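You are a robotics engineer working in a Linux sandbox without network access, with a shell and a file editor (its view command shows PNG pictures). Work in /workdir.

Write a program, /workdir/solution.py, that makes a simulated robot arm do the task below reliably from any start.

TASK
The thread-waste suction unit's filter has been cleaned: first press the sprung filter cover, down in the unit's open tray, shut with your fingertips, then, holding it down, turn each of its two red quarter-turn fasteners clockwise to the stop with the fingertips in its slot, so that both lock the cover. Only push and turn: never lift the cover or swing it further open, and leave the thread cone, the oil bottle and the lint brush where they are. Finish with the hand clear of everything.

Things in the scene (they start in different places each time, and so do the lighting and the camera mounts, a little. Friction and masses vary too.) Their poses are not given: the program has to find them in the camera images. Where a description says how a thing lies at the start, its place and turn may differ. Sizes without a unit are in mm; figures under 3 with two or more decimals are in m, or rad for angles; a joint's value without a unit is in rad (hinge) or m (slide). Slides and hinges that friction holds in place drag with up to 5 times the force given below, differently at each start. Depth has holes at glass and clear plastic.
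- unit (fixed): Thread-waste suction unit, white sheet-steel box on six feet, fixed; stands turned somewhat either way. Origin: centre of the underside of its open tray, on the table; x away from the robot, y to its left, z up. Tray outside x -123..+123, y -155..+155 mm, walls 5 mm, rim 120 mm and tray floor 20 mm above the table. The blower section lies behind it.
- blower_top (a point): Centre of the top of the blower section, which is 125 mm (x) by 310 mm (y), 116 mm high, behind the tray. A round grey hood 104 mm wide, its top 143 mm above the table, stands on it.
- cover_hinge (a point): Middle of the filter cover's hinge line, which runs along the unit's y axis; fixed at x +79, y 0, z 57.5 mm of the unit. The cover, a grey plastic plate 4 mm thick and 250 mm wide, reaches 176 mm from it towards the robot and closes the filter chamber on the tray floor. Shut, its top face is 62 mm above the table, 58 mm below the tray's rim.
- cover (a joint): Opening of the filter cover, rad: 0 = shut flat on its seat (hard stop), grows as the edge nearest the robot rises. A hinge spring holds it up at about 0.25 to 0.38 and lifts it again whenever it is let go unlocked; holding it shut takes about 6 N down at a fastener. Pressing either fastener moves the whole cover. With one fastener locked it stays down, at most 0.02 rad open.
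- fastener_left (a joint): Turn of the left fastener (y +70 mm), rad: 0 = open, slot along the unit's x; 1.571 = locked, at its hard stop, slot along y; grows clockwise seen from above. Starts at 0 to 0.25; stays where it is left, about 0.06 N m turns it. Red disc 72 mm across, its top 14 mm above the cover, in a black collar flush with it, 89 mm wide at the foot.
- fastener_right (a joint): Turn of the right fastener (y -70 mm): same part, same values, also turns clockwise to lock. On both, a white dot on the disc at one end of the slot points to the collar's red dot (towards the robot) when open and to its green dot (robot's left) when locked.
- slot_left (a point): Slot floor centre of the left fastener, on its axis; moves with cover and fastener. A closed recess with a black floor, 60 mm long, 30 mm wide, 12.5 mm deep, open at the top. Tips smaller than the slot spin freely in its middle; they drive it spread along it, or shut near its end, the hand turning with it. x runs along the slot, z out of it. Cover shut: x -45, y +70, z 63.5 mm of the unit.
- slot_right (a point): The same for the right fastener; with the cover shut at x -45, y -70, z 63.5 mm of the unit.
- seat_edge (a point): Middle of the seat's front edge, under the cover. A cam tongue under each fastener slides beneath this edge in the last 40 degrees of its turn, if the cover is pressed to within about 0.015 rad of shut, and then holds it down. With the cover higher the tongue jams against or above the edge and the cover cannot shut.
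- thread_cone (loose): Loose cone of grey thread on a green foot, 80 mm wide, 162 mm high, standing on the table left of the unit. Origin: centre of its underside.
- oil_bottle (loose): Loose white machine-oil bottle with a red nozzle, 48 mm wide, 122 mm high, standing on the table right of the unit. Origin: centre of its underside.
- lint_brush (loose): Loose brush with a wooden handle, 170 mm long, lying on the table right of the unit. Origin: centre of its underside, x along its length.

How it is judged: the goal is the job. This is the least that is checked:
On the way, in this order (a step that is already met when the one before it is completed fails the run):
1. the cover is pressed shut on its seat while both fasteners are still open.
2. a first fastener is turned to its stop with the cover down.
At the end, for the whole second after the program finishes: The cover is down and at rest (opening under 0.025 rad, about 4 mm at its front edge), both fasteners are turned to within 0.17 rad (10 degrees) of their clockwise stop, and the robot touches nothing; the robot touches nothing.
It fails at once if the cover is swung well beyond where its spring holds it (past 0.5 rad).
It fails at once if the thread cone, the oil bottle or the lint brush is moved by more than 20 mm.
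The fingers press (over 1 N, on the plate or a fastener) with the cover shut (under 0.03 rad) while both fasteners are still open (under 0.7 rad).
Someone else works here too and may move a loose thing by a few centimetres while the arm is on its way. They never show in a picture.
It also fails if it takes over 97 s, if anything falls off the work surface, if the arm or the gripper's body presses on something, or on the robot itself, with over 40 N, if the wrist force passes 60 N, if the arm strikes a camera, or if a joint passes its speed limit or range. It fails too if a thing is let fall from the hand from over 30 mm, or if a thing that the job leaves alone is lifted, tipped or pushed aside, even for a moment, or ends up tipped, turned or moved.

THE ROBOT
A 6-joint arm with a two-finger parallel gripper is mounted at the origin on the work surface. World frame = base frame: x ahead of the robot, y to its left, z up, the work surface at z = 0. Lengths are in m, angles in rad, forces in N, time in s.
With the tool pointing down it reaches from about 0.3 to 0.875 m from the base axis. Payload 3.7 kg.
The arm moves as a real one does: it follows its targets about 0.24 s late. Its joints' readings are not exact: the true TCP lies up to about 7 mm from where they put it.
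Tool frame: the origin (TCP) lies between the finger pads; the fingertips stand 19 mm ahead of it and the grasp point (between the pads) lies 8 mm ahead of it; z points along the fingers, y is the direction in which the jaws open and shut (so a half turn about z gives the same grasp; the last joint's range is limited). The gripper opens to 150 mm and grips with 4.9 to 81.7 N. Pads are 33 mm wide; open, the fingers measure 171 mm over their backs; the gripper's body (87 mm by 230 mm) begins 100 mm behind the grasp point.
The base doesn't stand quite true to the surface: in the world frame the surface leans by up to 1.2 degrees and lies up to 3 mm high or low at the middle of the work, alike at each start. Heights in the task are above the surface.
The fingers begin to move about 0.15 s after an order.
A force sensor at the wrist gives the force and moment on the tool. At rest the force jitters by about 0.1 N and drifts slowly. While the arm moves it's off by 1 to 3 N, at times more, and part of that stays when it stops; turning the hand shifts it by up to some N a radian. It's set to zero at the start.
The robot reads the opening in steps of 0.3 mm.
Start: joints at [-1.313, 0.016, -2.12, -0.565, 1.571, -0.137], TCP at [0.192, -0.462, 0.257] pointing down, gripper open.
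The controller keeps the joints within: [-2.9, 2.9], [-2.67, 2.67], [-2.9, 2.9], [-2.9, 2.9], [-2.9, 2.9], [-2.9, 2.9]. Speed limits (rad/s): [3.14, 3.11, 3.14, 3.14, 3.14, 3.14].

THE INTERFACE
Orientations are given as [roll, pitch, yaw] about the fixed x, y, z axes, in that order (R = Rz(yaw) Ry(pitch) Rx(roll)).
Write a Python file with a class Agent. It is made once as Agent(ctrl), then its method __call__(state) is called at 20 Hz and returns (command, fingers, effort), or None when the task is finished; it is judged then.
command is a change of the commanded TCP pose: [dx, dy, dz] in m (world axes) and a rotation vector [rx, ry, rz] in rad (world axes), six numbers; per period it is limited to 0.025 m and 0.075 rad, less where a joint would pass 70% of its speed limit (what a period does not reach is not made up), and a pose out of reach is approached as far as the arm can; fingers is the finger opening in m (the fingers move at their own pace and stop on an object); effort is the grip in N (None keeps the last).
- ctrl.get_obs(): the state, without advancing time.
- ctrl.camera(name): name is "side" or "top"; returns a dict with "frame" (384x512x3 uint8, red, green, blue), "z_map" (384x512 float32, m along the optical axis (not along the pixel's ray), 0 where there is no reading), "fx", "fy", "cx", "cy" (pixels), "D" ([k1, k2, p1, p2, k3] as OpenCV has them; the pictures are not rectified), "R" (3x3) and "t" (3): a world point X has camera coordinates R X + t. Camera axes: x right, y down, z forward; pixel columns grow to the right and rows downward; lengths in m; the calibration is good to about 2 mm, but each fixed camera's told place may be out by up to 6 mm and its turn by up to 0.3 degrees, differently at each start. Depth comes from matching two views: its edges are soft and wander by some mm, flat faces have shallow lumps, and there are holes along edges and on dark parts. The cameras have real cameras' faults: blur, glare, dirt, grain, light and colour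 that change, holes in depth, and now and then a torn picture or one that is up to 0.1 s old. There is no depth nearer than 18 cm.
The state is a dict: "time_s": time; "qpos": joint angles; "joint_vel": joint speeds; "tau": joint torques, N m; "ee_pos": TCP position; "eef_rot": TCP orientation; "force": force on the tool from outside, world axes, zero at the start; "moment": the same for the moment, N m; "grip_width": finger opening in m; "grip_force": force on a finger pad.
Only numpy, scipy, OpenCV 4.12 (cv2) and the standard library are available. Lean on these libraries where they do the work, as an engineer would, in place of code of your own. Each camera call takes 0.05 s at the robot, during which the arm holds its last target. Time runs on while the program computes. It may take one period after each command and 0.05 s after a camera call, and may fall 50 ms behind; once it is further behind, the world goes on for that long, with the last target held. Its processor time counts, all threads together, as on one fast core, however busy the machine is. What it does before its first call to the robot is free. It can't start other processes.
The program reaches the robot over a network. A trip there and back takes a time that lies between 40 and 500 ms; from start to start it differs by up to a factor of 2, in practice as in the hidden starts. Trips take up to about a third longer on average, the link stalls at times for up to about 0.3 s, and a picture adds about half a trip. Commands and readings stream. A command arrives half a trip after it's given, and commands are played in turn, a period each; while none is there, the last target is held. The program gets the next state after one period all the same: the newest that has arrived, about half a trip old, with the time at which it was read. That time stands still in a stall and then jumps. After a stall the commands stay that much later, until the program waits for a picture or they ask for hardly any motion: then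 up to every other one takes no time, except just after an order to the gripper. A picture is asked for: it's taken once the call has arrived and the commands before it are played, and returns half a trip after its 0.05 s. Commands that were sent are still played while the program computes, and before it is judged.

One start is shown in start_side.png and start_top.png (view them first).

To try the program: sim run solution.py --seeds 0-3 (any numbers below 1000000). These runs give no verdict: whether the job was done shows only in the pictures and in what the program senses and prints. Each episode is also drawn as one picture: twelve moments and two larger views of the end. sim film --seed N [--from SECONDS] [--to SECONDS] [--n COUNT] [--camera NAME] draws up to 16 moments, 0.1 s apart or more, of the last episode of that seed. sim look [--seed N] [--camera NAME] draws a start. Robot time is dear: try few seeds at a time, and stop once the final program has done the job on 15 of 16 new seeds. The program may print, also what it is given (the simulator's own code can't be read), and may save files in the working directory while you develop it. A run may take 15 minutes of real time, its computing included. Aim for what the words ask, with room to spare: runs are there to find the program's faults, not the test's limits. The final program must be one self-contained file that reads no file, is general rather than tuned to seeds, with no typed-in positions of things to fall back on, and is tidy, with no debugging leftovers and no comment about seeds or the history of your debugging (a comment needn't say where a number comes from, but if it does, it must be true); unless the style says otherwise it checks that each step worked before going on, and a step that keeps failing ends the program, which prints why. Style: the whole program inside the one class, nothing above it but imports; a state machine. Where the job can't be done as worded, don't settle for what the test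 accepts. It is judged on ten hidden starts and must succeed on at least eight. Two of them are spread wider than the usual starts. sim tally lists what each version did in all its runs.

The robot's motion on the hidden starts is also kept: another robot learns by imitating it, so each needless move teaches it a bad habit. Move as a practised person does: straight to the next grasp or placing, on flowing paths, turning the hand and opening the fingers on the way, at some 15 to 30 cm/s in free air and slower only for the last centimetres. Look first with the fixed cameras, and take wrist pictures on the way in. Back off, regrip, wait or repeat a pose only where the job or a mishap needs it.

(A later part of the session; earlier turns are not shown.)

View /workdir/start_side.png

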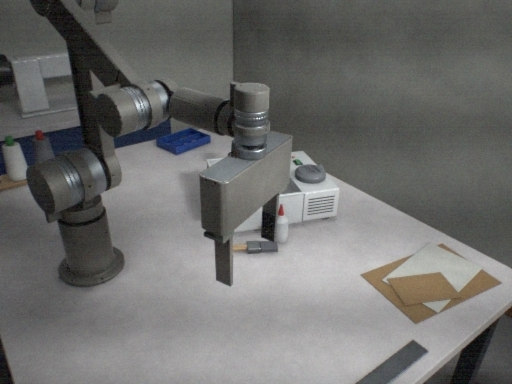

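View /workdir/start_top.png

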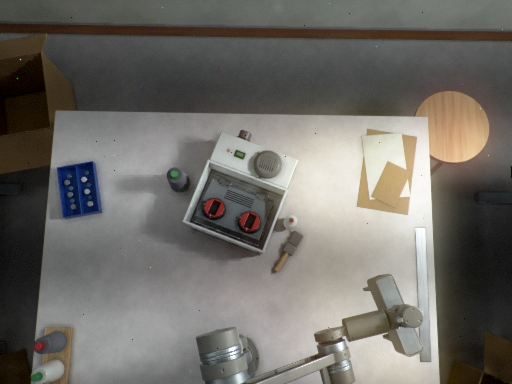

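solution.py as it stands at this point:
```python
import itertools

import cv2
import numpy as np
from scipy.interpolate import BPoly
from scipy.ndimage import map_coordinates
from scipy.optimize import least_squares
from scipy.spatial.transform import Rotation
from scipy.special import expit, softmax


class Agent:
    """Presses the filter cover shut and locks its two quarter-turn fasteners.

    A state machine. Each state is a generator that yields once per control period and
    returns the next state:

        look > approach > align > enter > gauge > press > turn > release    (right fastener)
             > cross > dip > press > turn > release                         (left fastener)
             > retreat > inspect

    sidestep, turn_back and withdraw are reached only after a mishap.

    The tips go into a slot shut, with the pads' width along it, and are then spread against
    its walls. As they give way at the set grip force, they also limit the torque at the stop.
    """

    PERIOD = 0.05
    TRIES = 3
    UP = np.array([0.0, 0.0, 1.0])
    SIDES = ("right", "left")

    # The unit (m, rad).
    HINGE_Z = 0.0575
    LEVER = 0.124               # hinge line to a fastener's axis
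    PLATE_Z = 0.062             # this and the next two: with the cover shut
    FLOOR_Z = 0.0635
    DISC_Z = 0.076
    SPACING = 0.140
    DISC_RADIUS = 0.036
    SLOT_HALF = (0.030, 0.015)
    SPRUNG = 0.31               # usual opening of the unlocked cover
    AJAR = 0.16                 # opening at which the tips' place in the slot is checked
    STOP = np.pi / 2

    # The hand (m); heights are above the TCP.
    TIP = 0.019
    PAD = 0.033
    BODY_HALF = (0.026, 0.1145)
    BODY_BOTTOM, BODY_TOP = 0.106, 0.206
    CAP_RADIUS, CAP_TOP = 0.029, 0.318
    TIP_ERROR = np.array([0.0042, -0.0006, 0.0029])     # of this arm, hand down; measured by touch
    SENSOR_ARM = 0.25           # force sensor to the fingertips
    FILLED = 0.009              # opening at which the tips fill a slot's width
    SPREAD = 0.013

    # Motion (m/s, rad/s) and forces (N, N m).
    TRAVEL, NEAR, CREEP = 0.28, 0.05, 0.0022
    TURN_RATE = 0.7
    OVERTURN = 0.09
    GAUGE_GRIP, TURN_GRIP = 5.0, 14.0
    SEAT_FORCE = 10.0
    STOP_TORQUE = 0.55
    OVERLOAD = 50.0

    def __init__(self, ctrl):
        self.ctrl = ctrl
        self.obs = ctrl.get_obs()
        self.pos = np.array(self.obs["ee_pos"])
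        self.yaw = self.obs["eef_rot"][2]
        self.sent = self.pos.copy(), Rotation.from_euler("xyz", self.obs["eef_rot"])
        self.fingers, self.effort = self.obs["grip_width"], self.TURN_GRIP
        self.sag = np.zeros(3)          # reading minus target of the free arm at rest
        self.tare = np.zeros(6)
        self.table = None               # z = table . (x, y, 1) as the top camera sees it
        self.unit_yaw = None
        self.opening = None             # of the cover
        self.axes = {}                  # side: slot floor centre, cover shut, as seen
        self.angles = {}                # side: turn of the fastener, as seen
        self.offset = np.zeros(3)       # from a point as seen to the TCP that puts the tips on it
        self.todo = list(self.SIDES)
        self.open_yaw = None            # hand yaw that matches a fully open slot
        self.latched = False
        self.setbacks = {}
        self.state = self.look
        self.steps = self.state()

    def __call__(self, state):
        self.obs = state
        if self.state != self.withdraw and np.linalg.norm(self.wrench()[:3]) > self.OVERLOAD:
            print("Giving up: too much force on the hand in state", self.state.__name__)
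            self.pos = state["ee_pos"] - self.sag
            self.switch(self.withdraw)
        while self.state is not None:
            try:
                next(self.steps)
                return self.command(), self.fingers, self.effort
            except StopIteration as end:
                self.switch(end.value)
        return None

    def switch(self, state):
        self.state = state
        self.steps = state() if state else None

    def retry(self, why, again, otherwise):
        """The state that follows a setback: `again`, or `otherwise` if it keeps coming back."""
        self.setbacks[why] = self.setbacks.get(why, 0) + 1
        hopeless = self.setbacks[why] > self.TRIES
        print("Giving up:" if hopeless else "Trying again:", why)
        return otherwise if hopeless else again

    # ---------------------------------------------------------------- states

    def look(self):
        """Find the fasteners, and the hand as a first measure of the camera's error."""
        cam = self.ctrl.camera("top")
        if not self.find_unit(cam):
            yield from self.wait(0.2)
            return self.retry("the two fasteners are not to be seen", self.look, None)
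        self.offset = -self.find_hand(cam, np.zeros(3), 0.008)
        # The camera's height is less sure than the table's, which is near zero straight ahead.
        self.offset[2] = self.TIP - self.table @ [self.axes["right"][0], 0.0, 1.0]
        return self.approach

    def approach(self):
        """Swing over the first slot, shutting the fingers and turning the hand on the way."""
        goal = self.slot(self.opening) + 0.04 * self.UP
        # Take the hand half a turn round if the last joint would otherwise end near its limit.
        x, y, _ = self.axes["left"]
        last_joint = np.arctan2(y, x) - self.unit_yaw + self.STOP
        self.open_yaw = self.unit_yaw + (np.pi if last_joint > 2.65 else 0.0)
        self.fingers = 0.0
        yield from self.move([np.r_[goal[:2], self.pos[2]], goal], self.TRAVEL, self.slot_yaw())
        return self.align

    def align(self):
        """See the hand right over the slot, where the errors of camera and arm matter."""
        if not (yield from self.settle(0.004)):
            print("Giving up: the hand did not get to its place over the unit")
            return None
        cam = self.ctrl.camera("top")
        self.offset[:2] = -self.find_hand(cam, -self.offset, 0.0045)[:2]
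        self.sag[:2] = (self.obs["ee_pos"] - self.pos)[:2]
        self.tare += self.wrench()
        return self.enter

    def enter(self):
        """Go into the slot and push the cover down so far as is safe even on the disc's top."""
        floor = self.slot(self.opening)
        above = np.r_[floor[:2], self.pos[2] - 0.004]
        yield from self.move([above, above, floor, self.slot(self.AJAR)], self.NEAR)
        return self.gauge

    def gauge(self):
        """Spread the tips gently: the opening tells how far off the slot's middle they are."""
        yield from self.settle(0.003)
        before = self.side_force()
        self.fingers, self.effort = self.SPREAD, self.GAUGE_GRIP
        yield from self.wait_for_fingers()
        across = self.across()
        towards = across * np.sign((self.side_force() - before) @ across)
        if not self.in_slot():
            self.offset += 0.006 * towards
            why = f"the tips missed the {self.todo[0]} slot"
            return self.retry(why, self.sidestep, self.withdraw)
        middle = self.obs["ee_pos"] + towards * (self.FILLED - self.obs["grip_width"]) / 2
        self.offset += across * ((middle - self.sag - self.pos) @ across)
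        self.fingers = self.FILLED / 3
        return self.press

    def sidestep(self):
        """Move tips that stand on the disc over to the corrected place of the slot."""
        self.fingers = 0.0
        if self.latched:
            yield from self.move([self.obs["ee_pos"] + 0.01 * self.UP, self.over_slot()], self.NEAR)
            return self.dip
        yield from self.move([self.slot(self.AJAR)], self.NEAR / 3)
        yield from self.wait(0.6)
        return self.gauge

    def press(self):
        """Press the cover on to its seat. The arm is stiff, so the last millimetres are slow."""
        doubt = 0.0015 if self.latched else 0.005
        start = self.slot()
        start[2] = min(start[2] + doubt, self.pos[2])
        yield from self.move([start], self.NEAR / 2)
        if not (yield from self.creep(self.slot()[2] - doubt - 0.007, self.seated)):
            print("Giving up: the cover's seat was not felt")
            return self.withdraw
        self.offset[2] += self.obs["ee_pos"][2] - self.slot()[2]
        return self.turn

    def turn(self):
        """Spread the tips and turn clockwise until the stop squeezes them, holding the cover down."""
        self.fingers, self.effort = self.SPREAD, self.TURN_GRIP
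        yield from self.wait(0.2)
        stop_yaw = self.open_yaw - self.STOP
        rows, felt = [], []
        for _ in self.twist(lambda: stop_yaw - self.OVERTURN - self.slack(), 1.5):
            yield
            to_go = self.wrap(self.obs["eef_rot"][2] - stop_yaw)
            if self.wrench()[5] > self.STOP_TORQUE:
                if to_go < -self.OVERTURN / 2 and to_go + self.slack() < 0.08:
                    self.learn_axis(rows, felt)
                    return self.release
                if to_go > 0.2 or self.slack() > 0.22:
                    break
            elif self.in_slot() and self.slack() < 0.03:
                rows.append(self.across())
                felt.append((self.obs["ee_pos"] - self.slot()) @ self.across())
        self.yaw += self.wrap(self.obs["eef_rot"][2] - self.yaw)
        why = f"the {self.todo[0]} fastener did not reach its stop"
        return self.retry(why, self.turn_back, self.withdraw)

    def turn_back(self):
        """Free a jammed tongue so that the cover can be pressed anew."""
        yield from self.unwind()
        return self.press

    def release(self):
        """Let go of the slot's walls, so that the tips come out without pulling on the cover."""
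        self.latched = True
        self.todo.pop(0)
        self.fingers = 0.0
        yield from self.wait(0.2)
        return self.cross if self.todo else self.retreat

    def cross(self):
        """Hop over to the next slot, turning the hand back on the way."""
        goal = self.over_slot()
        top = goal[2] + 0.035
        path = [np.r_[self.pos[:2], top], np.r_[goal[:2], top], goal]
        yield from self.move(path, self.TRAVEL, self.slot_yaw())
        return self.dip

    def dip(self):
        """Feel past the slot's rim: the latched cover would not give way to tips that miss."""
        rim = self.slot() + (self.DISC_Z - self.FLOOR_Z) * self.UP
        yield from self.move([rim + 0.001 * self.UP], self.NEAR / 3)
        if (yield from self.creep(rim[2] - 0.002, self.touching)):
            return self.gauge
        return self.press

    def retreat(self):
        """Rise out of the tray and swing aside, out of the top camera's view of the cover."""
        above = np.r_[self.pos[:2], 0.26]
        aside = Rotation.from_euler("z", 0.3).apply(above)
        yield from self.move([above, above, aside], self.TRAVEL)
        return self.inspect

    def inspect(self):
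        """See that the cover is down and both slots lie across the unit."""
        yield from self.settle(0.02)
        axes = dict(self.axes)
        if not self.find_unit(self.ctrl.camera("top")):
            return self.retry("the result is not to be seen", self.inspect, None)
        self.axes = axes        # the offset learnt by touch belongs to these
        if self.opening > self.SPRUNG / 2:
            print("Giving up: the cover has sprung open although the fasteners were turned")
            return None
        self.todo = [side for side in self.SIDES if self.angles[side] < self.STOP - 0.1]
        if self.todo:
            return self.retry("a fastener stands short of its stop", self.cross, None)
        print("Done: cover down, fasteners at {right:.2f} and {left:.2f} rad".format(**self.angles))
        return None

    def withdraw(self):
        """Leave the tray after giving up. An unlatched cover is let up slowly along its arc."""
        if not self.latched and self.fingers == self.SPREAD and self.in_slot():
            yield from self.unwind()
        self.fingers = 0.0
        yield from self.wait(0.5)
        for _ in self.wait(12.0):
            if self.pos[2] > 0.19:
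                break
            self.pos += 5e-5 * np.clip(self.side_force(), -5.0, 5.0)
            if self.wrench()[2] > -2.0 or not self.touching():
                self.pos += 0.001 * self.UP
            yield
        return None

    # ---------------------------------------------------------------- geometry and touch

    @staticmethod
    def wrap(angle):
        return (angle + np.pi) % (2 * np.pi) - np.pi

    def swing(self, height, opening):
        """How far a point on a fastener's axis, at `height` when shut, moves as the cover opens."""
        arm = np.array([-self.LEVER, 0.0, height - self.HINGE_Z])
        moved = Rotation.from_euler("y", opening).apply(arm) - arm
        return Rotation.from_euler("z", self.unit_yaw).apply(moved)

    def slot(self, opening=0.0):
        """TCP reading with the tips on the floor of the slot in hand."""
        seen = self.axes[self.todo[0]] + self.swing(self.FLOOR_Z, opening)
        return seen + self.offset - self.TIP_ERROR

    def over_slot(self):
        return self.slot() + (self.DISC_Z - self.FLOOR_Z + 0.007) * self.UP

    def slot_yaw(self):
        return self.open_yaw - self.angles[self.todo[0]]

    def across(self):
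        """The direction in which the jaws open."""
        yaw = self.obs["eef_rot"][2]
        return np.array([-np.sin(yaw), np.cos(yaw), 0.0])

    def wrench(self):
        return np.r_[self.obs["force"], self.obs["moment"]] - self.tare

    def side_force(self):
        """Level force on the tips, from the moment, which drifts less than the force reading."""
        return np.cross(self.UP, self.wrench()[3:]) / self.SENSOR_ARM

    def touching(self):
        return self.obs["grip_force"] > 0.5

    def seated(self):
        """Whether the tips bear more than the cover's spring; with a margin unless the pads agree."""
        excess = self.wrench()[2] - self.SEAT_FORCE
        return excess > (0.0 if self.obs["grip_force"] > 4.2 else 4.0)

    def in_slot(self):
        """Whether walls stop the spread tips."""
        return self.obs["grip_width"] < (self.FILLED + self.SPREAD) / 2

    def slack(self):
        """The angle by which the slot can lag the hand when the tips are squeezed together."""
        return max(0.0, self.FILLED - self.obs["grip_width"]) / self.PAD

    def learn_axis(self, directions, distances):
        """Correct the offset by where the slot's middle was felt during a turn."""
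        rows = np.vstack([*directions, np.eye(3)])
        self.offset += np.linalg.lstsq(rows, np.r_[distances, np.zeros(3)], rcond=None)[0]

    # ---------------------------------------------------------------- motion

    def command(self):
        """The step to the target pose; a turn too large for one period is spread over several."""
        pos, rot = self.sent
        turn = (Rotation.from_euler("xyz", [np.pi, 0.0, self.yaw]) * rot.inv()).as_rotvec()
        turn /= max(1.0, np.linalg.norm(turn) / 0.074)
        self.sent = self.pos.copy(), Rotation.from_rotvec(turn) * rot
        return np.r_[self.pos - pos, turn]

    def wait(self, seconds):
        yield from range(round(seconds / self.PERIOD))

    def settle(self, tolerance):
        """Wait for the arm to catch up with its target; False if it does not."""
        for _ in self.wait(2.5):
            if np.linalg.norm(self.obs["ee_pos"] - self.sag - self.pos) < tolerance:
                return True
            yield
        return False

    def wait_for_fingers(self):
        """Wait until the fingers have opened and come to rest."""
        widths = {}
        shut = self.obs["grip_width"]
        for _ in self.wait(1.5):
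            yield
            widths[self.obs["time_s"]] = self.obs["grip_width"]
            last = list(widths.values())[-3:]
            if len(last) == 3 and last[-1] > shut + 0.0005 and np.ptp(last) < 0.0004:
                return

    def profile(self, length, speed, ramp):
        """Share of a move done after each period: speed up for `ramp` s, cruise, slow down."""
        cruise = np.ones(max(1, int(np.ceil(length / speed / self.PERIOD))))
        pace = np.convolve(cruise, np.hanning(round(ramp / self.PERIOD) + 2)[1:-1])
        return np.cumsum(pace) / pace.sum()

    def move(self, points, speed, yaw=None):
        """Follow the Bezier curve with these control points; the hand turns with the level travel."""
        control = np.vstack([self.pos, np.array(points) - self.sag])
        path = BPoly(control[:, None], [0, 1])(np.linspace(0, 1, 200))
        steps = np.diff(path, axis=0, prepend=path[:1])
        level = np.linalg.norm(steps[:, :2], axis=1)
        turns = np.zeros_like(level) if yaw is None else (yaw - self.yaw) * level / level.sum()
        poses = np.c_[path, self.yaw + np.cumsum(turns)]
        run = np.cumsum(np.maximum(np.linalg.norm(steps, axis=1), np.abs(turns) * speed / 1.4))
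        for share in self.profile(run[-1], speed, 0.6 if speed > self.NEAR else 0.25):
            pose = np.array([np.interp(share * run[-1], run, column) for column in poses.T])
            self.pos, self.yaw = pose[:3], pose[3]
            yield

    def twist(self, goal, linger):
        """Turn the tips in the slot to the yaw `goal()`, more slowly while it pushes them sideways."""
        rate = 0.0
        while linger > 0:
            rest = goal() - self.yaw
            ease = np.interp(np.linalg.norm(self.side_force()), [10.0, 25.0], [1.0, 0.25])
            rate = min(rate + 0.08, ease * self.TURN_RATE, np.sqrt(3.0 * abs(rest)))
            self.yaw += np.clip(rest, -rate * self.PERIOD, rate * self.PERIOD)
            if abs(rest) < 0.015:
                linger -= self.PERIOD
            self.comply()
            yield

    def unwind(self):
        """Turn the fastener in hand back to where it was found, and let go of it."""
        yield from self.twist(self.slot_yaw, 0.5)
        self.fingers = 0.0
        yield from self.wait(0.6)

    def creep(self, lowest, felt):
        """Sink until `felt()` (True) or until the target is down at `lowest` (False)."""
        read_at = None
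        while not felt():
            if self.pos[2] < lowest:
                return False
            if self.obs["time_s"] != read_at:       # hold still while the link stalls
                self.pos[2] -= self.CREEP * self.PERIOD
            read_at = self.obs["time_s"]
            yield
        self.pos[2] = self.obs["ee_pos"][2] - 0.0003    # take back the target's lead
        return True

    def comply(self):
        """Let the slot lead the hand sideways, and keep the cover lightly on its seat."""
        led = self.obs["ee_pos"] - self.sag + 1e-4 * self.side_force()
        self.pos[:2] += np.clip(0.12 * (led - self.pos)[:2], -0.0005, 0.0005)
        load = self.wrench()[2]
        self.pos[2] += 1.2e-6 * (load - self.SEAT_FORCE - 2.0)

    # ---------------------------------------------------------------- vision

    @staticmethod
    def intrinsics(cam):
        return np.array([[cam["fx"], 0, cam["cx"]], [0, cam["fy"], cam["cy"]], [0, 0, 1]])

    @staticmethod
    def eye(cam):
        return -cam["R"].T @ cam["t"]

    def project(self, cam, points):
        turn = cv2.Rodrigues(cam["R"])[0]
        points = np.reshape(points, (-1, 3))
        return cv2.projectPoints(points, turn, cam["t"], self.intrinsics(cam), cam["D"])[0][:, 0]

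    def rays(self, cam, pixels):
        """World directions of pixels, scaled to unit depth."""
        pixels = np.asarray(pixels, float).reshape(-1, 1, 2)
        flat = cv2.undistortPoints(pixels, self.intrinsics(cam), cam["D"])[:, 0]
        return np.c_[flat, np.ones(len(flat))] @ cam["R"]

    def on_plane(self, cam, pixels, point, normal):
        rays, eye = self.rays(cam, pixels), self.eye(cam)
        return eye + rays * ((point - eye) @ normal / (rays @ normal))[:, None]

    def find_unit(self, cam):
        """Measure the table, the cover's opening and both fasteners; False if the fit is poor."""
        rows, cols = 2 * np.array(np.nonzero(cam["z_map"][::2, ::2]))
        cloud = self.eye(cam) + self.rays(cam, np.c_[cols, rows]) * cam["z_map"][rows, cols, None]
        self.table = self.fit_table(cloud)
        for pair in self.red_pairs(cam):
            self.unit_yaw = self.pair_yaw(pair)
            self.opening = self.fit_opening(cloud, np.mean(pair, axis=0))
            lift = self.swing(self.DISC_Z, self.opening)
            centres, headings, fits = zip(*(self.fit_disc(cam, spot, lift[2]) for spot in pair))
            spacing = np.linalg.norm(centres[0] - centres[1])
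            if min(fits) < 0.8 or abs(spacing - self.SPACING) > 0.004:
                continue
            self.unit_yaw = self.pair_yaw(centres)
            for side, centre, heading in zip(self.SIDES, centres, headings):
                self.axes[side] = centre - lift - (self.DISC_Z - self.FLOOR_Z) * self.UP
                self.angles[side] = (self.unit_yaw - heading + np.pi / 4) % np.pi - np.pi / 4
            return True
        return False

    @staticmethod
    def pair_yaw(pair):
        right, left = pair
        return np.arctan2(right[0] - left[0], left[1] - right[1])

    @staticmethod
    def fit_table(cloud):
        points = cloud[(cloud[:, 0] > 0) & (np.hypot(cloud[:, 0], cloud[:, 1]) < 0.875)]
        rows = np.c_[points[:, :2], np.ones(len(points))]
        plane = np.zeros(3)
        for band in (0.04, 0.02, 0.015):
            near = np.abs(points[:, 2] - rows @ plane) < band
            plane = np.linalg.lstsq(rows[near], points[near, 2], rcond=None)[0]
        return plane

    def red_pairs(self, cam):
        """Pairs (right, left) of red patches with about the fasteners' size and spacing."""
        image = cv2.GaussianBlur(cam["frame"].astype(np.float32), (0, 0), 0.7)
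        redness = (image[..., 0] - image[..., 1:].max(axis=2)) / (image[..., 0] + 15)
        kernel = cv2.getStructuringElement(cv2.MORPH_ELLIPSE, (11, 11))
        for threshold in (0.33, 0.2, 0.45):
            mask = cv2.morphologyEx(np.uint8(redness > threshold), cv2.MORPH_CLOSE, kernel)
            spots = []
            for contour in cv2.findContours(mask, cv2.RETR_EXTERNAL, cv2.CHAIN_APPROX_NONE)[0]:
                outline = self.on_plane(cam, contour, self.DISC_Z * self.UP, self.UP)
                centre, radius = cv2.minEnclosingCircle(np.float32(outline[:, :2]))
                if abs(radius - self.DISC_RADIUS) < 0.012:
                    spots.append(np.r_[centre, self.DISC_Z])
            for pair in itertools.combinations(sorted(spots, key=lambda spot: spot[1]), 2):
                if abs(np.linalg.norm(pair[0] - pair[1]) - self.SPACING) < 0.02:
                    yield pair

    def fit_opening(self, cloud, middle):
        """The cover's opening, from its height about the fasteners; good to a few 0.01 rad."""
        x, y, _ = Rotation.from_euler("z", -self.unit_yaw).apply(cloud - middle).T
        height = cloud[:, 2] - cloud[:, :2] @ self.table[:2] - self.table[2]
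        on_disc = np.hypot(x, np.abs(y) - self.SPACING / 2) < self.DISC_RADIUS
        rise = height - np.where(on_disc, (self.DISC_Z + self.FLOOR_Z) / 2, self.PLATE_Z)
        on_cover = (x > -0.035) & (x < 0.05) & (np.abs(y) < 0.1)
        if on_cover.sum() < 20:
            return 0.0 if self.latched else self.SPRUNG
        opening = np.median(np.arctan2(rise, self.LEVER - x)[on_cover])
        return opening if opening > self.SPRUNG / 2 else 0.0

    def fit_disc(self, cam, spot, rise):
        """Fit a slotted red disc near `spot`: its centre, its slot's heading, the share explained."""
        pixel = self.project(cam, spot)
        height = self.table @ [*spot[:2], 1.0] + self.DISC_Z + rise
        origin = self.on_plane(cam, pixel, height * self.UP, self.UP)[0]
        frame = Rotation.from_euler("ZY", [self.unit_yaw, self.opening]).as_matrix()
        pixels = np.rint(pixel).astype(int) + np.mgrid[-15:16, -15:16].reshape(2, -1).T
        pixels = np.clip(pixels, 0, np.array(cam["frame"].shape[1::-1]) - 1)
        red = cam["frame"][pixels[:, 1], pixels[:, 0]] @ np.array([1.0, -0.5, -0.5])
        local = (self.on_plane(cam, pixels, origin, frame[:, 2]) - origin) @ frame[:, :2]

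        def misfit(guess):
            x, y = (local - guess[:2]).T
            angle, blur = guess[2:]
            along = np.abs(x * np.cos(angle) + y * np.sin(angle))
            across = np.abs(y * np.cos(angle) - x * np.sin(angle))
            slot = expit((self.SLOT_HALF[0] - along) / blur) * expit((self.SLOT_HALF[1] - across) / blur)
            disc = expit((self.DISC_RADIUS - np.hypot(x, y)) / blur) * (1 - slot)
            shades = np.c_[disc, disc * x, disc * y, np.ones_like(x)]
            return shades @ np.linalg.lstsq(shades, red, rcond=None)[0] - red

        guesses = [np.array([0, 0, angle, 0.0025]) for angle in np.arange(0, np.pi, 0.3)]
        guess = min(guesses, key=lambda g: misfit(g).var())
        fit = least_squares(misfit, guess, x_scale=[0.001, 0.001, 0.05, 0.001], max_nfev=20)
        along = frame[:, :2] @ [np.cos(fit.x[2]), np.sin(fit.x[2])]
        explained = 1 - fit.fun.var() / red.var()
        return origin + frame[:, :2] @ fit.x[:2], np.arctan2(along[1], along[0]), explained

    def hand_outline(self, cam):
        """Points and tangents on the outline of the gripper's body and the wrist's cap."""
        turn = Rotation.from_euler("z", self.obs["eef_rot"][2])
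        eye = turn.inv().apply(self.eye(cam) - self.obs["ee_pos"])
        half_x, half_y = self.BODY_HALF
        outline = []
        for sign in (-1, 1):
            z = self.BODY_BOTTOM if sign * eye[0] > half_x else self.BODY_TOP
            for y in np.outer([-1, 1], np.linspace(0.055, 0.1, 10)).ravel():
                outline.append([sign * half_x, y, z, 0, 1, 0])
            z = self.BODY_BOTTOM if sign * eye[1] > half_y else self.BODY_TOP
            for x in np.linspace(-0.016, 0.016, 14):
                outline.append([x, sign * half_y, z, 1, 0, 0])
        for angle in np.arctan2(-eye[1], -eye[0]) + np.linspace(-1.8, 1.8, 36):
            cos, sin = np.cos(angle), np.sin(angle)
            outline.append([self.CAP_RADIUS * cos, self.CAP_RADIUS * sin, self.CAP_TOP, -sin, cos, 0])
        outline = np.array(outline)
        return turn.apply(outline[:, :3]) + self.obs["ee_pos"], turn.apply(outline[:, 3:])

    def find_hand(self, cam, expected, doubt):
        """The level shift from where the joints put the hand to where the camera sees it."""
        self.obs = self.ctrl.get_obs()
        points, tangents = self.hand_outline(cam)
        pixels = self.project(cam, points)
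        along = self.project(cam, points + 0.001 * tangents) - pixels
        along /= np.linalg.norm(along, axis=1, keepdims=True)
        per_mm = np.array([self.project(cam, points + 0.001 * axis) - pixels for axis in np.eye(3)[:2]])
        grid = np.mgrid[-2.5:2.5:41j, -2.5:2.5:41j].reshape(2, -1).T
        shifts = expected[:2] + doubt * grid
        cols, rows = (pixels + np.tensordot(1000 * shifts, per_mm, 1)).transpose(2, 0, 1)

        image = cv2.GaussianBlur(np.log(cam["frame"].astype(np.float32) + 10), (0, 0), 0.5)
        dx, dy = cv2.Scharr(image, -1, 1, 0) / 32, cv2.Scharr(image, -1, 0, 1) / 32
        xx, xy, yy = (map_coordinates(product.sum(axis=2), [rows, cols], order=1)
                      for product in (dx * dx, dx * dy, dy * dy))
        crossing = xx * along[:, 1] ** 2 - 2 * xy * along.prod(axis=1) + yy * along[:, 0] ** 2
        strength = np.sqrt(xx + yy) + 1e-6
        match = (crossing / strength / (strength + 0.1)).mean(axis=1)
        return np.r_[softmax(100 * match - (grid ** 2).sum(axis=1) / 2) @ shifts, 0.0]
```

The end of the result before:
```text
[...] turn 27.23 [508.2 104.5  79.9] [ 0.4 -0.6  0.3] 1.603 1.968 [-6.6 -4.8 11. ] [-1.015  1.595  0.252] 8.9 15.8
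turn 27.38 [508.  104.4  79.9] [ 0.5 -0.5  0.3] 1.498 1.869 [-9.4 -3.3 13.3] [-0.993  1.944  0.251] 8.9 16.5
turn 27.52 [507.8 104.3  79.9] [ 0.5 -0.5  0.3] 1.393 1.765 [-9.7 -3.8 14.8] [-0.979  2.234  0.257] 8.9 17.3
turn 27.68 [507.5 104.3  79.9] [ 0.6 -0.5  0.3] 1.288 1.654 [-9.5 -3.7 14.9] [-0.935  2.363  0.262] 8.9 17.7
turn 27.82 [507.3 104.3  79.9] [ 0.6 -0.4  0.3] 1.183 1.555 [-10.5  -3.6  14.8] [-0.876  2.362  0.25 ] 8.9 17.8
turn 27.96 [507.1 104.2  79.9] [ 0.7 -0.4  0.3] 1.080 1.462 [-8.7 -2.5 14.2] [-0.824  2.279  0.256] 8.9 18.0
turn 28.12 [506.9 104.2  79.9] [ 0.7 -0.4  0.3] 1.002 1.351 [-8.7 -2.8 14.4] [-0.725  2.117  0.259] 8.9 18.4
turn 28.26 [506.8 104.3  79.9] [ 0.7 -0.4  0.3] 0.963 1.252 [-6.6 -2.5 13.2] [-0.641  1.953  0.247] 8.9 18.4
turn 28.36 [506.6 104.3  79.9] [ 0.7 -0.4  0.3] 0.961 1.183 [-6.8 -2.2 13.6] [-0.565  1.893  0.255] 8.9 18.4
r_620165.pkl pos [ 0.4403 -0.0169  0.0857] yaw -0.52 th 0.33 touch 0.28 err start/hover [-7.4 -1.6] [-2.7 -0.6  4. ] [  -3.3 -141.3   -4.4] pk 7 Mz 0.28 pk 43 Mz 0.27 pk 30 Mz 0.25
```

```bash
cd /workdir; python3 - <<'E'
s=open('solution.py').read()
def rep(a,b):
    global s
    assert s.count(a)==1,a
    s=s.replace(a,b)
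rep("""self.SPREAD, self.TURN_GRIP
        yield from self.wait(0.2)
""","""self.SPREAD, self.GAUGE_GRIP
        yield from self.wait(0.2)
        self.effort = self.TURN_GRIP
""")
rep("[2] - 0.0003    # take back the target's lead","[2] - 0.0005    # take back the target's lead")
rep("1.2e-6 *","1.8e-6 *")
rep("# of this arm, hand down; measured by touch","# this arm's, as measured by touch")
open('solution.py','w').write(s)
E
sed -n 1,400p solution.py; sim run solution.py --seeds 100-103
```

```text
import itertools

import cv2
import numpy as np
from scipy.interpolate import BPoly
from scipy.ndimage import map_coordinates
from scipy.optimize import least_squares
from scipy.spatial.transform import Rotation
from scipy.special import expit, softmax


class Agent:
    """Presses the filter cover shut and locks its two quarter-turn fasteners.

    A state machine. Each state is a generator that yields once per control period and
    returns the next state:

        look > approach > align > enter > gauge > press > turn > release    (right fastener)
             > cross > dip > press > turn > release                         (left fastener)
             > retreat > inspect

    sidestep, turn_back and withdraw are reached only after a mishap.

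    The tips go into a slot shut, with the pads' width along it, and are then spread against
    its walls. As they give way at the set grip force, they also limit the torque at the stop.
    """

    PERIOD = 0.05
    TRIES = 3
    UP = np.array([0.0, 0.0, 1.0])
    SIDES = ("right", "left")

    # The unit (m, rad).
    HINGE_Z = 0.0575
    LEVER = 0.124               # hinge line to a fastener's axis
    PLATE_Z = 0.062             # this and the next two: with the cover shut
    FLOOR_Z = 0.0635
    DISC_Z = 0.076
    SPACING = 0.140
    DISC_RADIUS = 0.036
    SLOT_HALF = (0.030, 0.015)
    SPRUNG = 0.31               # usual opening of the unlocked cover
    AJAR = 0.16                 # opening at which the tips' place in the slot is checked
    STOP = np.pi / 2

    # The hand (m); heights are above the TCP.
    TIP = 0.019
    PAD = 0.033
    BODY_HALF = (0.026, 0.1145)
    BODY_BOTTOM, BODY_TOP = 0.106, 0.206
    CAP_RADIUS, CAP_TOP = 0.029, 0.318
    TIP_ERROR = np.array([0.0042, -0.0006, 0.0029])     # this arm's, as measured by touch
    SENSOR_ARM = 0.25           # force sensor to the fingertips
    FILLED = 0.009              # opening at which the tips fill a slot's width
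    SPREAD = 0.013

    # Motion (m/s, rad/s) and forces (N, N m).
    TRAVEL, NEAR, CREEP = 0.28, 0.05, 0.0022
    TURN_RATE = 0.7
    OVERTURN = 0.09
    GAUGE_GRIP, TURN_GRIP = 5.0, 14.0
    SEAT_FORCE = 10.0
    STOP_TORQUE = 0.55
    OVERLOAD = 50.0

    def __init__(self, ctrl):
        self.ctrl = ctrl
        self.obs = ctrl.get_obs()
        self.pos = np.array(self.obs["ee_pos"])
        self.yaw = self.obs["eef_rot"][2]
        self.sent = self.pos.copy(), Rotation.from_euler("xyz", self.obs["eef_rot"])
        self.fingers, self.effort = self.obs["grip_width"], self.TURN_GRIP
        self.sag = np.zeros(3)          # reading minus target of the free arm at rest
        self.tare = np.zeros(6)
        self.table = None               # z = table . (x, y, 1) as the top camera sees it
        self.unit_yaw = None
        self.opening = None             # of the cover
        self.axes = {}                  # side: slot floor centre, cover shut, as seen
        self.angles = {}                # side: turn of the fastener, as seen
        self.offset = np.zeros(3)       # from a point as seen to the TCP that puts the tips on it
        self.todo = list(self.SIDES)
        self.open_yaw = None            # hand yaw that matches a fully open slot
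        self.latched = False
        self.setbacks = {}
        self.state = self.look
        self.steps = self.state()

    def __call__(self, state):
        self.obs = state
        if self.state != self.withdraw and np.linalg.norm(self.wrench()[:3]) > self.OVERLOAD:
            print("Giving up: too much force on the hand in state", self.state.__name__)
            self.pos = state["ee_pos"] - self.sag
            self.switch(self.withdraw)
        while self.state is not None:
            try:
                next(self.steps)
                return self.command(), self.fingers, self.effort
            except StopIteration as end:
                self.switch(end.value)
        return None

    def switch(self, state):
        self.state = state
        self.steps = state() if state else None

    def retry(self, why, again, otherwise):
        """The state that follows a setback: `again`, or `otherwise` if it keeps coming back."""
        self.setbacks[why] = self.setbacks.get(why, 0) + 1
        hopeless = self.setbacks[why] > self.TRIES
        print("Giving up:" if hopeless else "Trying again:", why)
        return otherwise if hopeless else again

    # ---------------------------------------------------------------- states

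    def look(self):
        """Find the fasteners, and the hand as a first measure of the camera's error."""
        cam = self.ctrl.camera("top")
        if not self.find_unit(cam):
            yield from self.wait(0.2)
            return self.retry("the two fasteners are not to be seen", self.look, None)
        self.offset = -self.find_hand(cam, np.zeros(3), 0.008)
        # The camera's height is less sure than the table's, which is near zero straight ahead.
        self.offset[2] = self.TIP - self.table @ [self.axes["right"][0], 0.0, 1.0]
        return self.approach

    def approach(self):
        """Swing over the first slot, shutting the fingers and turning the hand on the way."""
        goal = self.slot(self.opening) + 0.04 * self.UP
        # Take the hand half a turn round if the last joint would otherwise end near its limit.
        x, y, _ = self.axes["left"]
        last_joint = np.arctan2(y, x) - self.unit_yaw + self.STOP
        self.open_yaw = self.unit_yaw + (np.pi if last_joint > 2.65 else 0.0)
        self.fingers = 0.0
        yield from self.move([np.r_[goal[:2], self.pos[2]], goal], self.TRAVEL, self.slot_yaw())
        return self.align

    def align(self):
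        """See the hand right over the slot, where the errors of camera and arm matter."""
        if not (yield from self.settle(0.004)):
            print("Giving up: the hand did not get to its place over the unit")
            return None
        cam = self.ctrl.camera("top")
        self.offset[:2] = -self.find_hand(cam, -self.offset, 0.0045)[:2]
        self.sag[:2] = (self.obs["ee_pos"] - self.pos)[:2]
        self.tare += self.wrench()
        return self.enter

    def enter(self):
        """Go into the slot and push the cover down so far as is safe even on the disc's top."""
        floor = self.slot(self.opening)
        above = np.r_[floor[:2], self.pos[2] - 0.004]
        yield from self.move([above, above, floor, self.slot(self.AJAR)], self.NEAR)
        return self.gauge

    def gauge(self):
        """Spread the tips gently: the opening tells how far off the slot's middle they are."""
        yield from self.settle(0.003)
        before = self.side_force()
        self.fingers, self.effort = self.SPREAD, self.GAUGE_GRIP
        yield from self.wait_for_fingers()
        across = self.across()
        towards = across * np.sign((self.side_force() - before) @ across)
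        if not self.in_slot():
            self.offset += 0.006 * towards
            why = f"the tips missed the {self.todo[0]} slot"
            return self.retry(why, self.sidestep, self.withdraw)
        middle = self.obs["ee_pos"] + towards * (self.FILLED - self.obs["grip_width"]) / 2
        self.offset += across * ((middle - self.sag - self.pos) @ across)
        self.fingers = self.FILLED / 3
        return self.press

    def sidestep(self):
        """Move tips that stand on the disc over to the corrected place of the slot."""
        self.fingers = 0.0
        if self.latched:
            yield from self.move([self.obs["ee_pos"] + 0.01 * self.UP, self.over_slot()], self.NEAR)
            return self.dip
        yield from self.move([self.slot(self.AJAR)], self.NEAR / 3)
        yield from self.wait(0.6)
        return self.gauge

    def press(self):
        """Press the cover on to its seat. The arm is stiff, so the last millimetres are slow."""
        doubt = 0.0015 if self.latched else 0.005
        start = self.slot()
        start[2] = min(start[2] + doubt, self.pos[2])
        yield from self.move([start], self.NEAR / 2)
        if not (yield from self.creep(self.slot()[2] - doubt - 0.007, self.seated)):
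            print("Giving up: the cover's seat was not felt")
            return self.withdraw
        self.offset[2] += self.obs["ee_pos"][2] - self.slot()[2]
        return self.turn

    def turn(self):
        """Spread the tips and turn clockwise until the stop squeezes them, holding the cover down."""
        self.fingers, self.effort = self.SPREAD, self.GAUGE_GRIP
        yield from self.wait(0.2)
        self.effort = self.TURN_GRIP
        stop_yaw = self.open_yaw - self.STOP
        rows, felt = [], []
        for _ in self.twist(lambda: stop_yaw - self.OVERTURN - self.slack(), 1.5):
            yield
            to_go = self.wrap(self.obs["eef_rot"][2] - stop_yaw)
            if self.wrench()[5] > self.STOP_TORQUE:
                if to_go < -self.OVERTURN / 2 and to_go + self.slack() < 0.08:
                    self.learn_axis(rows, felt)
                    return self.release
                if to_go > 0.2 or self.slack() > 0.22:
                    break
            elif self.in_slot() and self.slack() < 0.03:
                rows.append(self.across())
                felt.append((self.obs["ee_pos"] - self.slot()) @ self.across())
        self.yaw += self.wrap(self.obs["eef_rot"][2] - self.yaw)
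        why = f"the {self.todo[0]} fastener did not reach its stop"
        return self.retry(why, self.turn_back, self.withdraw)

    def turn_back(self):
        """Free a jammed tongue so that the cover can be pressed anew."""
        yield from self.unwind()
        return self.press

    def release(self):
        """Let go of the slot's walls, so that the tips come out without pulling on the cover."""
        self.latched = True
        self.todo.pop(0)
        self.fingers = 0.0
        yield from self.wait(0.2)
        return self.cross if self.todo else self.retreat

    def cross(self):
        """Hop over to the next slot, turning the hand back on the way."""
        goal = self.over_slot()
        top = goal[2] + 0.035
        path = [np.r_[self.pos[:2], top], np.r_[goal[:2], top], goal]
        yield from self.move(path, self.TRAVEL, self.slot_yaw())
        return self.dip

    def dip(self):
        """Feel past the slot's rim: the latched cover would not give way to tips that miss."""
        rim = self.slot() + (self.DISC_Z - self.FLOOR_Z) * self.UP
        yield from self.move([rim + 0.001 * self.UP], self.NEAR / 3)
        if (yield from self.creep(rim[2] - 0.002, self.touching)):
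            return self.gauge
        return self.press

    def retreat(self):
        """Rise out of the tray and swing aside, out of the top camera's view of the cover."""
        above = np.r_[self.pos[:2], 0.26]
        aside = Rotation.from_euler("z", 0.3).apply(above)
        yield from self.move([above, above, aside], self.TRAVEL)
        return self.inspect

    def inspect(self):
        """See that the cover is down and both slots lie across the unit."""
        yield from self.settle(0.02)
        axes = dict(self.axes)
        if not self.find_unit(self.ctrl.camera("top")):
            return self.retry("the result is not to be seen", self.inspect, None)
        self.axes = axes        # the offset learnt by touch belongs to these
        if self.opening > self.SPRUNG / 2:
            print("Giving up: the cover has sprung open although the fasteners were turned")
            return None
        self.todo = [side for side in self.SIDES if self.angles[side] < self.STOP - 0.1]
        if self.todo:
            return self.retry("a fastener stands short of its stop", self.cross, None)
        print("Done: cover down, fasteners at {right:.2f} and {left:.2f} rad".format(**self.angles))
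        return None

    def withdraw(self):
        """Leave the tray after giving up. An unlatched cover is let up slowly along its arc."""
        if not self.latched and self.fingers == self.SPREAD and self.in_slot():
            yield from self.unwind()
        self.fingers = 0.0
        yield from self.wait(0.5)
        for _ in self.wait(12.0):
            if self.pos[2] > 0.19:
                break
            self.pos += 5e-5 * np.clip(self.side_force(), -5.0, 5.0)
            if self.wrench()[2] > -2.0 or not self.touching():
                self.pos += 0.001 * self.UP
            yield
        return None

    # ---------------------------------------------------------------- geometry and touch

    @staticmethod
    def wrap(angle):
        return (angle + np.pi) % (2 * np.pi) - np.pi

    def swing(self, height, opening):
        """How far a point on a fastener's axis, at `height` when shut, moves as the cover opens."""
        arm = np.array([-self.LEVER, 0.0, height - self.HINGE_Z])
        moved = Rotation.from_euler("y", opening).apply(arm) - arm
        return Rotation.from_euler("z", self.unit_yaw).apply(moved)

    def slot(self, opening=0.0):
        """TCP reading with the tips on the floor of the slot in hand."""
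        seen = self.axes[self.todo[0]] + self.swing(self.FLOOR_Z, opening)
        return seen + self.offset - self.TIP_ERROR

    def over_slot(self):
        return self.slot() + (self.DISC_Z - self.FLOOR_Z + 0.007) * self.UP

    def slot_yaw(self):
        return self.open_yaw - self.angles[self.todo[0]]

    def across(self):
        """The direction in which the jaws open."""
        yaw = self.obs["eef_rot"][2]
        return np.array([-np.sin(yaw), np.cos(yaw), 0.0])

    def wrench(self):
        return np.r_[self.obs["force"], self.obs["moment"]] - self.tare

    def side_force(self):
        """Level force on the tips, from the moment, which drifts less than the force reading."""
        return np.cross(self.UP, self.wrench()[3:]) / self.SENSOR_ARM

    def touching(self):
        return self.obs["grip_force"] > 0.5

    def seated(self):
        """Whether the tips bear more than the cover's spring; with a margin unless the pads agree."""
        excess = self.wrench()[2] - self.SEAT_FORCE
        return excess > (0.0 if self.obs["grip_force"] > 4.2 else 4.0)

    def in_slot(self):
        """Whether walls stop the spread tips."""
        return self.obs["grip_width"] < (self.FILLED + self.SPREAD) / 2

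    def slack(self):
        """The angle by which the slot can lag the hand when the tips are squeezed together."""
        return max(0.0, self.FILLED - self.obs["grip_width"]) / self.PAD

    def learn_axis(self, directions, distances):
        """Correct the offset by where the slot's middle was felt during a turn."""
        rows = np.vstack([*directions, np.eye(3)])
        self.offset += np.linalg.lstsq(rows, np.r_[distances, np.zeros(3)], rcond=None)[0]

    # ---------------------------------------------------------------- motion

    def command(self):
        """The step to the target pose; a turn too large for one period is spread over several."""
        pos, rot = self.sent
        turn = (Rotation.from_euler("xyz", [np.pi, 0.0, self.yaw]) * rot.inv()).as_rotvec()
        turn /= max(1.0, np.linalg.norm(turn) / 0.074)
        self.sent = self.pos.copy(), Rotation.from_rotvec(turn) * rot
        return np.r_[self.pos - pos, turn]

    def wait(self, seconds):
        yield from range(round(seconds / self.PERIOD))

    def settle(self, tolerance):
        """Wait for the arm to catch up with its target; False if it does not."""
        for _ in self.wait(2.5):
            if np.linalg.norm(self.obs["ee_pos"] - self.sag - self.pos) < tolerance:
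                return True
            yield
        return False

    def wait_for_fingers(self):
        """Wait until the fingers have opened and come to rest."""
        widths = {}
        shut = self.obs["grip_width"]
        for _ in self.wait(1.5):
            yield
            widths[self.obs["time_s"]] = self.obs["grip_width"]
            last = list(widths.values())[-3:]
            if len(last) == 3 and last[-1] > shut + 0.0005 and np.ptp(last) < 0.0004:
                return

    def profile(self, length, speed, ramp):
        """Share of a move done after each period: speed up for `ramp` s, cruise, slow down."""
        cruise = np.ones(max(1, int(np.ceil(length / speed / self.PERIOD))))
        pace = np.convolve(cruise, np.hanning(round(ramp / self.PERIOD) + 2)[1:-1])
        return np.cumsum(pace) / pace.sum()

    def move(self, points, speed, yaw=None):
        """Follow the Bezier curve with these control points; the hand turns with the level travel."""
        control = np.vstack([self.pos, np.array(points) - self.sag])
        path = BPoly(control[:, None], [0, 1])(np.linspace(0, 1, 200))
        steps = np.diff(path, axis=0, prepend=path[:1])
        level = np.linalg.norm(steps[:, :2], axis=1)
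        turns = np.zeros_like(level) if yaw is None else (yaw - self.yaw) * level / level.sum()
        poses = np.c_[path, self.yaw + np.cumsum(turns)]
        run = np.cumsum(np.maximum(np.linalg.norm(steps, axis=1), np.abs(turns) * speed / 1.4))
        for share in self.profile(run[-1], speed, 0.6 if speed > self.NEAR else 0.25):
            pose = np.array([np.interp(share * run[-1], run, column) for column in poses.T])
            self.pos, self.yaw = pose[:3], pose[3]
            yield

    def twist(self, goal, linger):
        """Turn the tips in the slot to the yaw `goal()`, more slowly while it pushes them sideways."""
        rate = 0.0
        while linger > 0:
            rest = goal() - self.yaw
            ease = np.interp(np.linalg.norm(self.side_force()), [10.0, 25.0], [1.0, 0.25])
            rate = min(rate + 0.08, ease * self.TURN_RATE, np.sqrt(3.0 * abs(rest)))
            self.yaw += np.clip(rest, -rate * self.PERIOD, rate * self.PERIOD)
            if abs(rest) < 0.015:
seed 100: ran (25.42 s, 0.06 s of it while the program computed)
  peaks (forces smoothed over 0.04 s; joint_speed as a share of its limit): {'wrist_N': 27.82, 'joint_speed': 0.36}
  printed:
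    Done: cover down, fasteners at 1.57 and 1.58 rad
seed 101: ran (28.08 s)
  peaks (forces smoothed over 0.04 s; joint_speed as a share of its limit): {'wrist_N': 30.23, 'joint_speed': 0.35}
  printed:
    Done: cover down, fasteners at 1.56 and 1.57 rad
seed 102: ran (27.51 s)
  peaks (forces smoothed over 0.04 s; joint_speed as a share of its limit): {'wrist_N': 34.61, 'joint_speed': 0.37}
  printed:
    Done: cover down, fasteners at 1.57 and 1.59 rad
seed 103: ran (27.03 s, 0.05 s of it while the program computed)
  peaks (forces smoothed over 0.04 s; joint_speed as a share of its limit): {'wrist_N': 30.49, 'joint_speed': 0.37}
  printed:
    Done: cover down, fasteners at 1.58 and 1.57 rad
seed 100 drawn, picture: /workdir/pics/film_28_100.png
seed 101 drawn, picture: /workdir/pics/film_28_101.png
seed 102 drawn, picture: /workdir/pics/film_28_102.png
seed 103 drawn, picture: /workdir/pics/film_28_103.png
4 run
```

```bash
cd /workdir; sim run solution.py --seeds 104-109 | grep -v -e drawn -e printed
```

```text
seed 104: ran (27.35 s)
  peaks (forces smoothed over 0.04 s; joint_speed as a share of its limit): {'wrist_N': 37.61, 'joint_speed': 0.35}
    Done: cover down, fasteners at 1.58 and 1.57 rad
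seed 105: ran (26.78 s, 0.05 s of it while the program computed)
  peaks (forces smoothed over 0.04 s; joint_speed as a share of its limit): {'wrist_N': 32.8, 'joint_speed': 0.35}
    Done: cover down, fasteners at 1.57 and 1.56 rad
seed 106: ran (28.05 s, 0.1 s of it while the program computed)
  peaks (forces smoothed over 0.04 s; joint_speed as a share of its limit): {'wrist_N': 30.86, 'joint_speed': 0.35}
    Done: cover down, fasteners at 1.58 and 1.58 rad
seed 107: ran (25.57 s)
  peaks (forces smoothed over 0.04 s; joint_speed as a share of its limit): {'wrist_N': 25.37, 'joint_speed': 0.36}
    Done: cover down, fasteners at 1.58 and 1.56 rad
seed 108: ran (28.07 s, 0.11 s of it while the program computed)
  peaks (forces smoothed over 0.04 s; joint_speed as a share of its limit): {'wrist_N': 32.56, 'joint_speed': 0.37}
    Done: cover down, fasteners at 1.58 and 1.57 rad
seed 109: ran (26.92 s, 0.12 s of it while the program computed)
  peaks (forces smoothed over 0.04 s; joint_speed as a share of its limit): {'wrist_N': 27.66, 'joint_speed': 0.36}
    Done: cover down, fasteners at 1.58 and 1.58 rad
6 run
```

```bash
cd /workdir; sim run solution.py --seeds 110-115 | grep -v -e drawn -e printed; sim tally; python3 - <<'E'
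import cv2,glob,numpy as np
T=[]
for s in range(100,116):
    im=cv2.imread(glob.glob(f'pics/film_*_{s}.png')[0]); t=cv2.resize(im[800:1010,150:400],None,fx=1.8,fy=1.8,interpolation=cv2.INTER_CUBIC); cv2.putText(t,str(s),(5,22),0,.7,(0,0,255),2);T.append(t)
cv2.imwrite('a.png',np.vstack([np.hstack(T[i:i+4]) for i in range(0,16,4)]))
E
```

View /workdir/a.png

```text
seed 110: ran (27.38 s, 0.05 s of it while the program computed)
  peaks (forces smoothed over 0.04 s; joint_speed as a share of its limit): {'wrist_N': 32.17, 'joint_speed': 0.35}
    Done: cover down, fasteners at 1.58 and 1.57 rad
seed 111: ran (27.11 s, 0.08 s of it while the program computed)
  peaks (forces smoothed over 0.04 s; joint_speed as a share of its limit): {'wrist_N': 30.08, 'joint_speed': 0.38}
    Done: cover down, fasteners at 1.56 and 1.58 rad
seed 112: ran (26.97 s)
  peaks (forces smoothed over 0.04 s; joint_speed as a share of its limit): {'wrist_N': 43.58, 'joint_speed': 0.39}
    Done: cover down, fasteners at 1.57 and 1.58 rad
seed 113: ran (26.07 s, 0.07 s of it while the program computed)
  peaks (forces smoothed over 0.04 s; joint_speed as a share of its limit): {'wrist_N': 30.54, 'joint_speed': 0.37}
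    Done: cover down, fasteners at 1.57 and 1.58 rad
seed 114: ran (26.77 s)
  peaks (forces smoothed over 0.04 s; joint_speed as a share of its limit): {'wrist_N': 27.31, 'joint_speed': 0.36}
    Done: cover down, fasteners at 1.58 and 1.57 rad
seed 115: ran (25.35 s)
  peaks (forces smoothed over 0.04 s; joint_speed as a share of its limit): {'wrist_N': 27.71, 'joint_speed': 0.41}
    Done: cover down, fasteners at 1.56 and 1.57 rad
6 run
versions 1-1: 6 runs
version 2, probe.py: 3 runs, on seeds 0-2; peak wrist force 60 N, highest fall 0 mm, largest shift of a thing to be left alone 0 mm
version 3, probe.py: 1 runs, on seeds 0; peak wrist force 40 N, highest fall 0 mm, largest shift of a thing to be left alone 0 mm
version 4, probe.py: 1 runs, on seeds 1; peak wrist force 62 N, highest fall 0 mm, largest shift of a thing to be left alone 0 mm
version 5, dev.py: 1 runs, on seeds 0; peak wrist force 44 N, highest fall 0 mm, largest shift of a thing to be left alone 0 mm
version 6, dev.py: 6 runs, on seeds 1-6; peak wrist force 37 N, highest fall 0 mm, largest shift of a thing to be left alone 0 mm
version 7, dev.py: 1 runs, on seeds 7; peak wrist force 35 N, highest fall 0 mm, largest shift of a thing to be left alone 0 mm
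version 8, dev.py: 1 runs, on seeds 8; peak wrist force 32 N, highest fall 0 mm, largest shift of a thing to be left alone 0 mm
version 9, dev.py: 1 runs, on seeds 9; peak wrist force 60 N, highest fall 0 mm, largest shift of a thing to be left alone 0 mm
version 10, dev.py: 1 runs, on seeds 10; peak wrist force 27 N, highest fall 0 mm, largest shift of a thing to be left alone 0 mm
version 11, dev.py: 1 runs, on seeds 2; peak wrist force 62 N, highest fall 0 mm, largest shift of a thing to be left alone 0 mm
version 12, dev.py: 1 runs, on seeds 2; peak wrist force 38 N, highest fall 0 mm, largest shift of a thing to be left alone 0 mm
version 13, solution.py as it stands: 16 runs, on seeds 100-115; peak wrist force 44 N, highest fall 0 mm, largest shift of a thing to be left alone 0 mm
```

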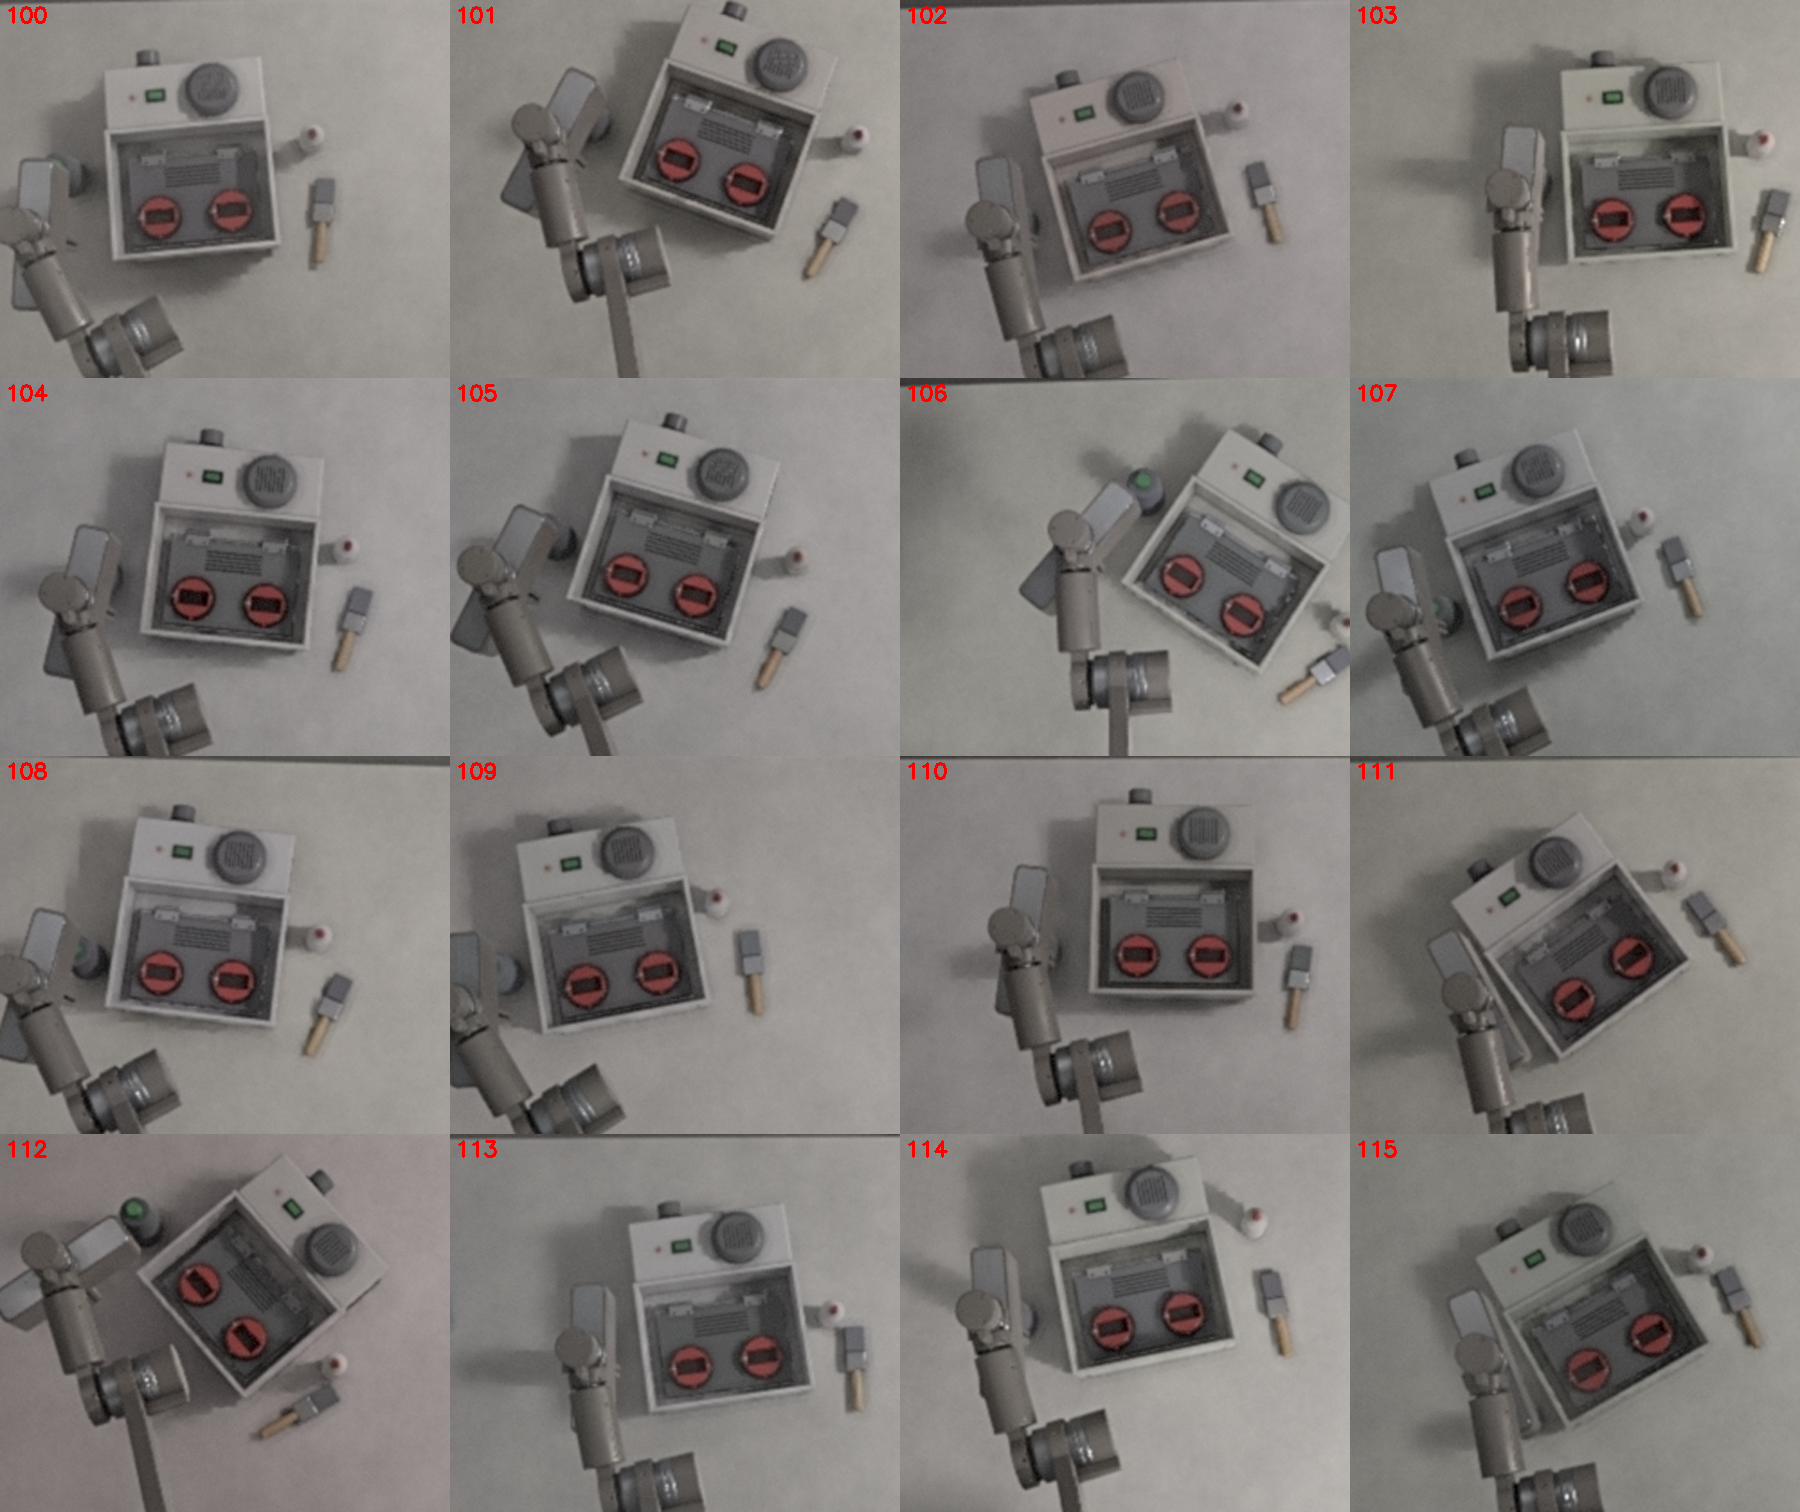

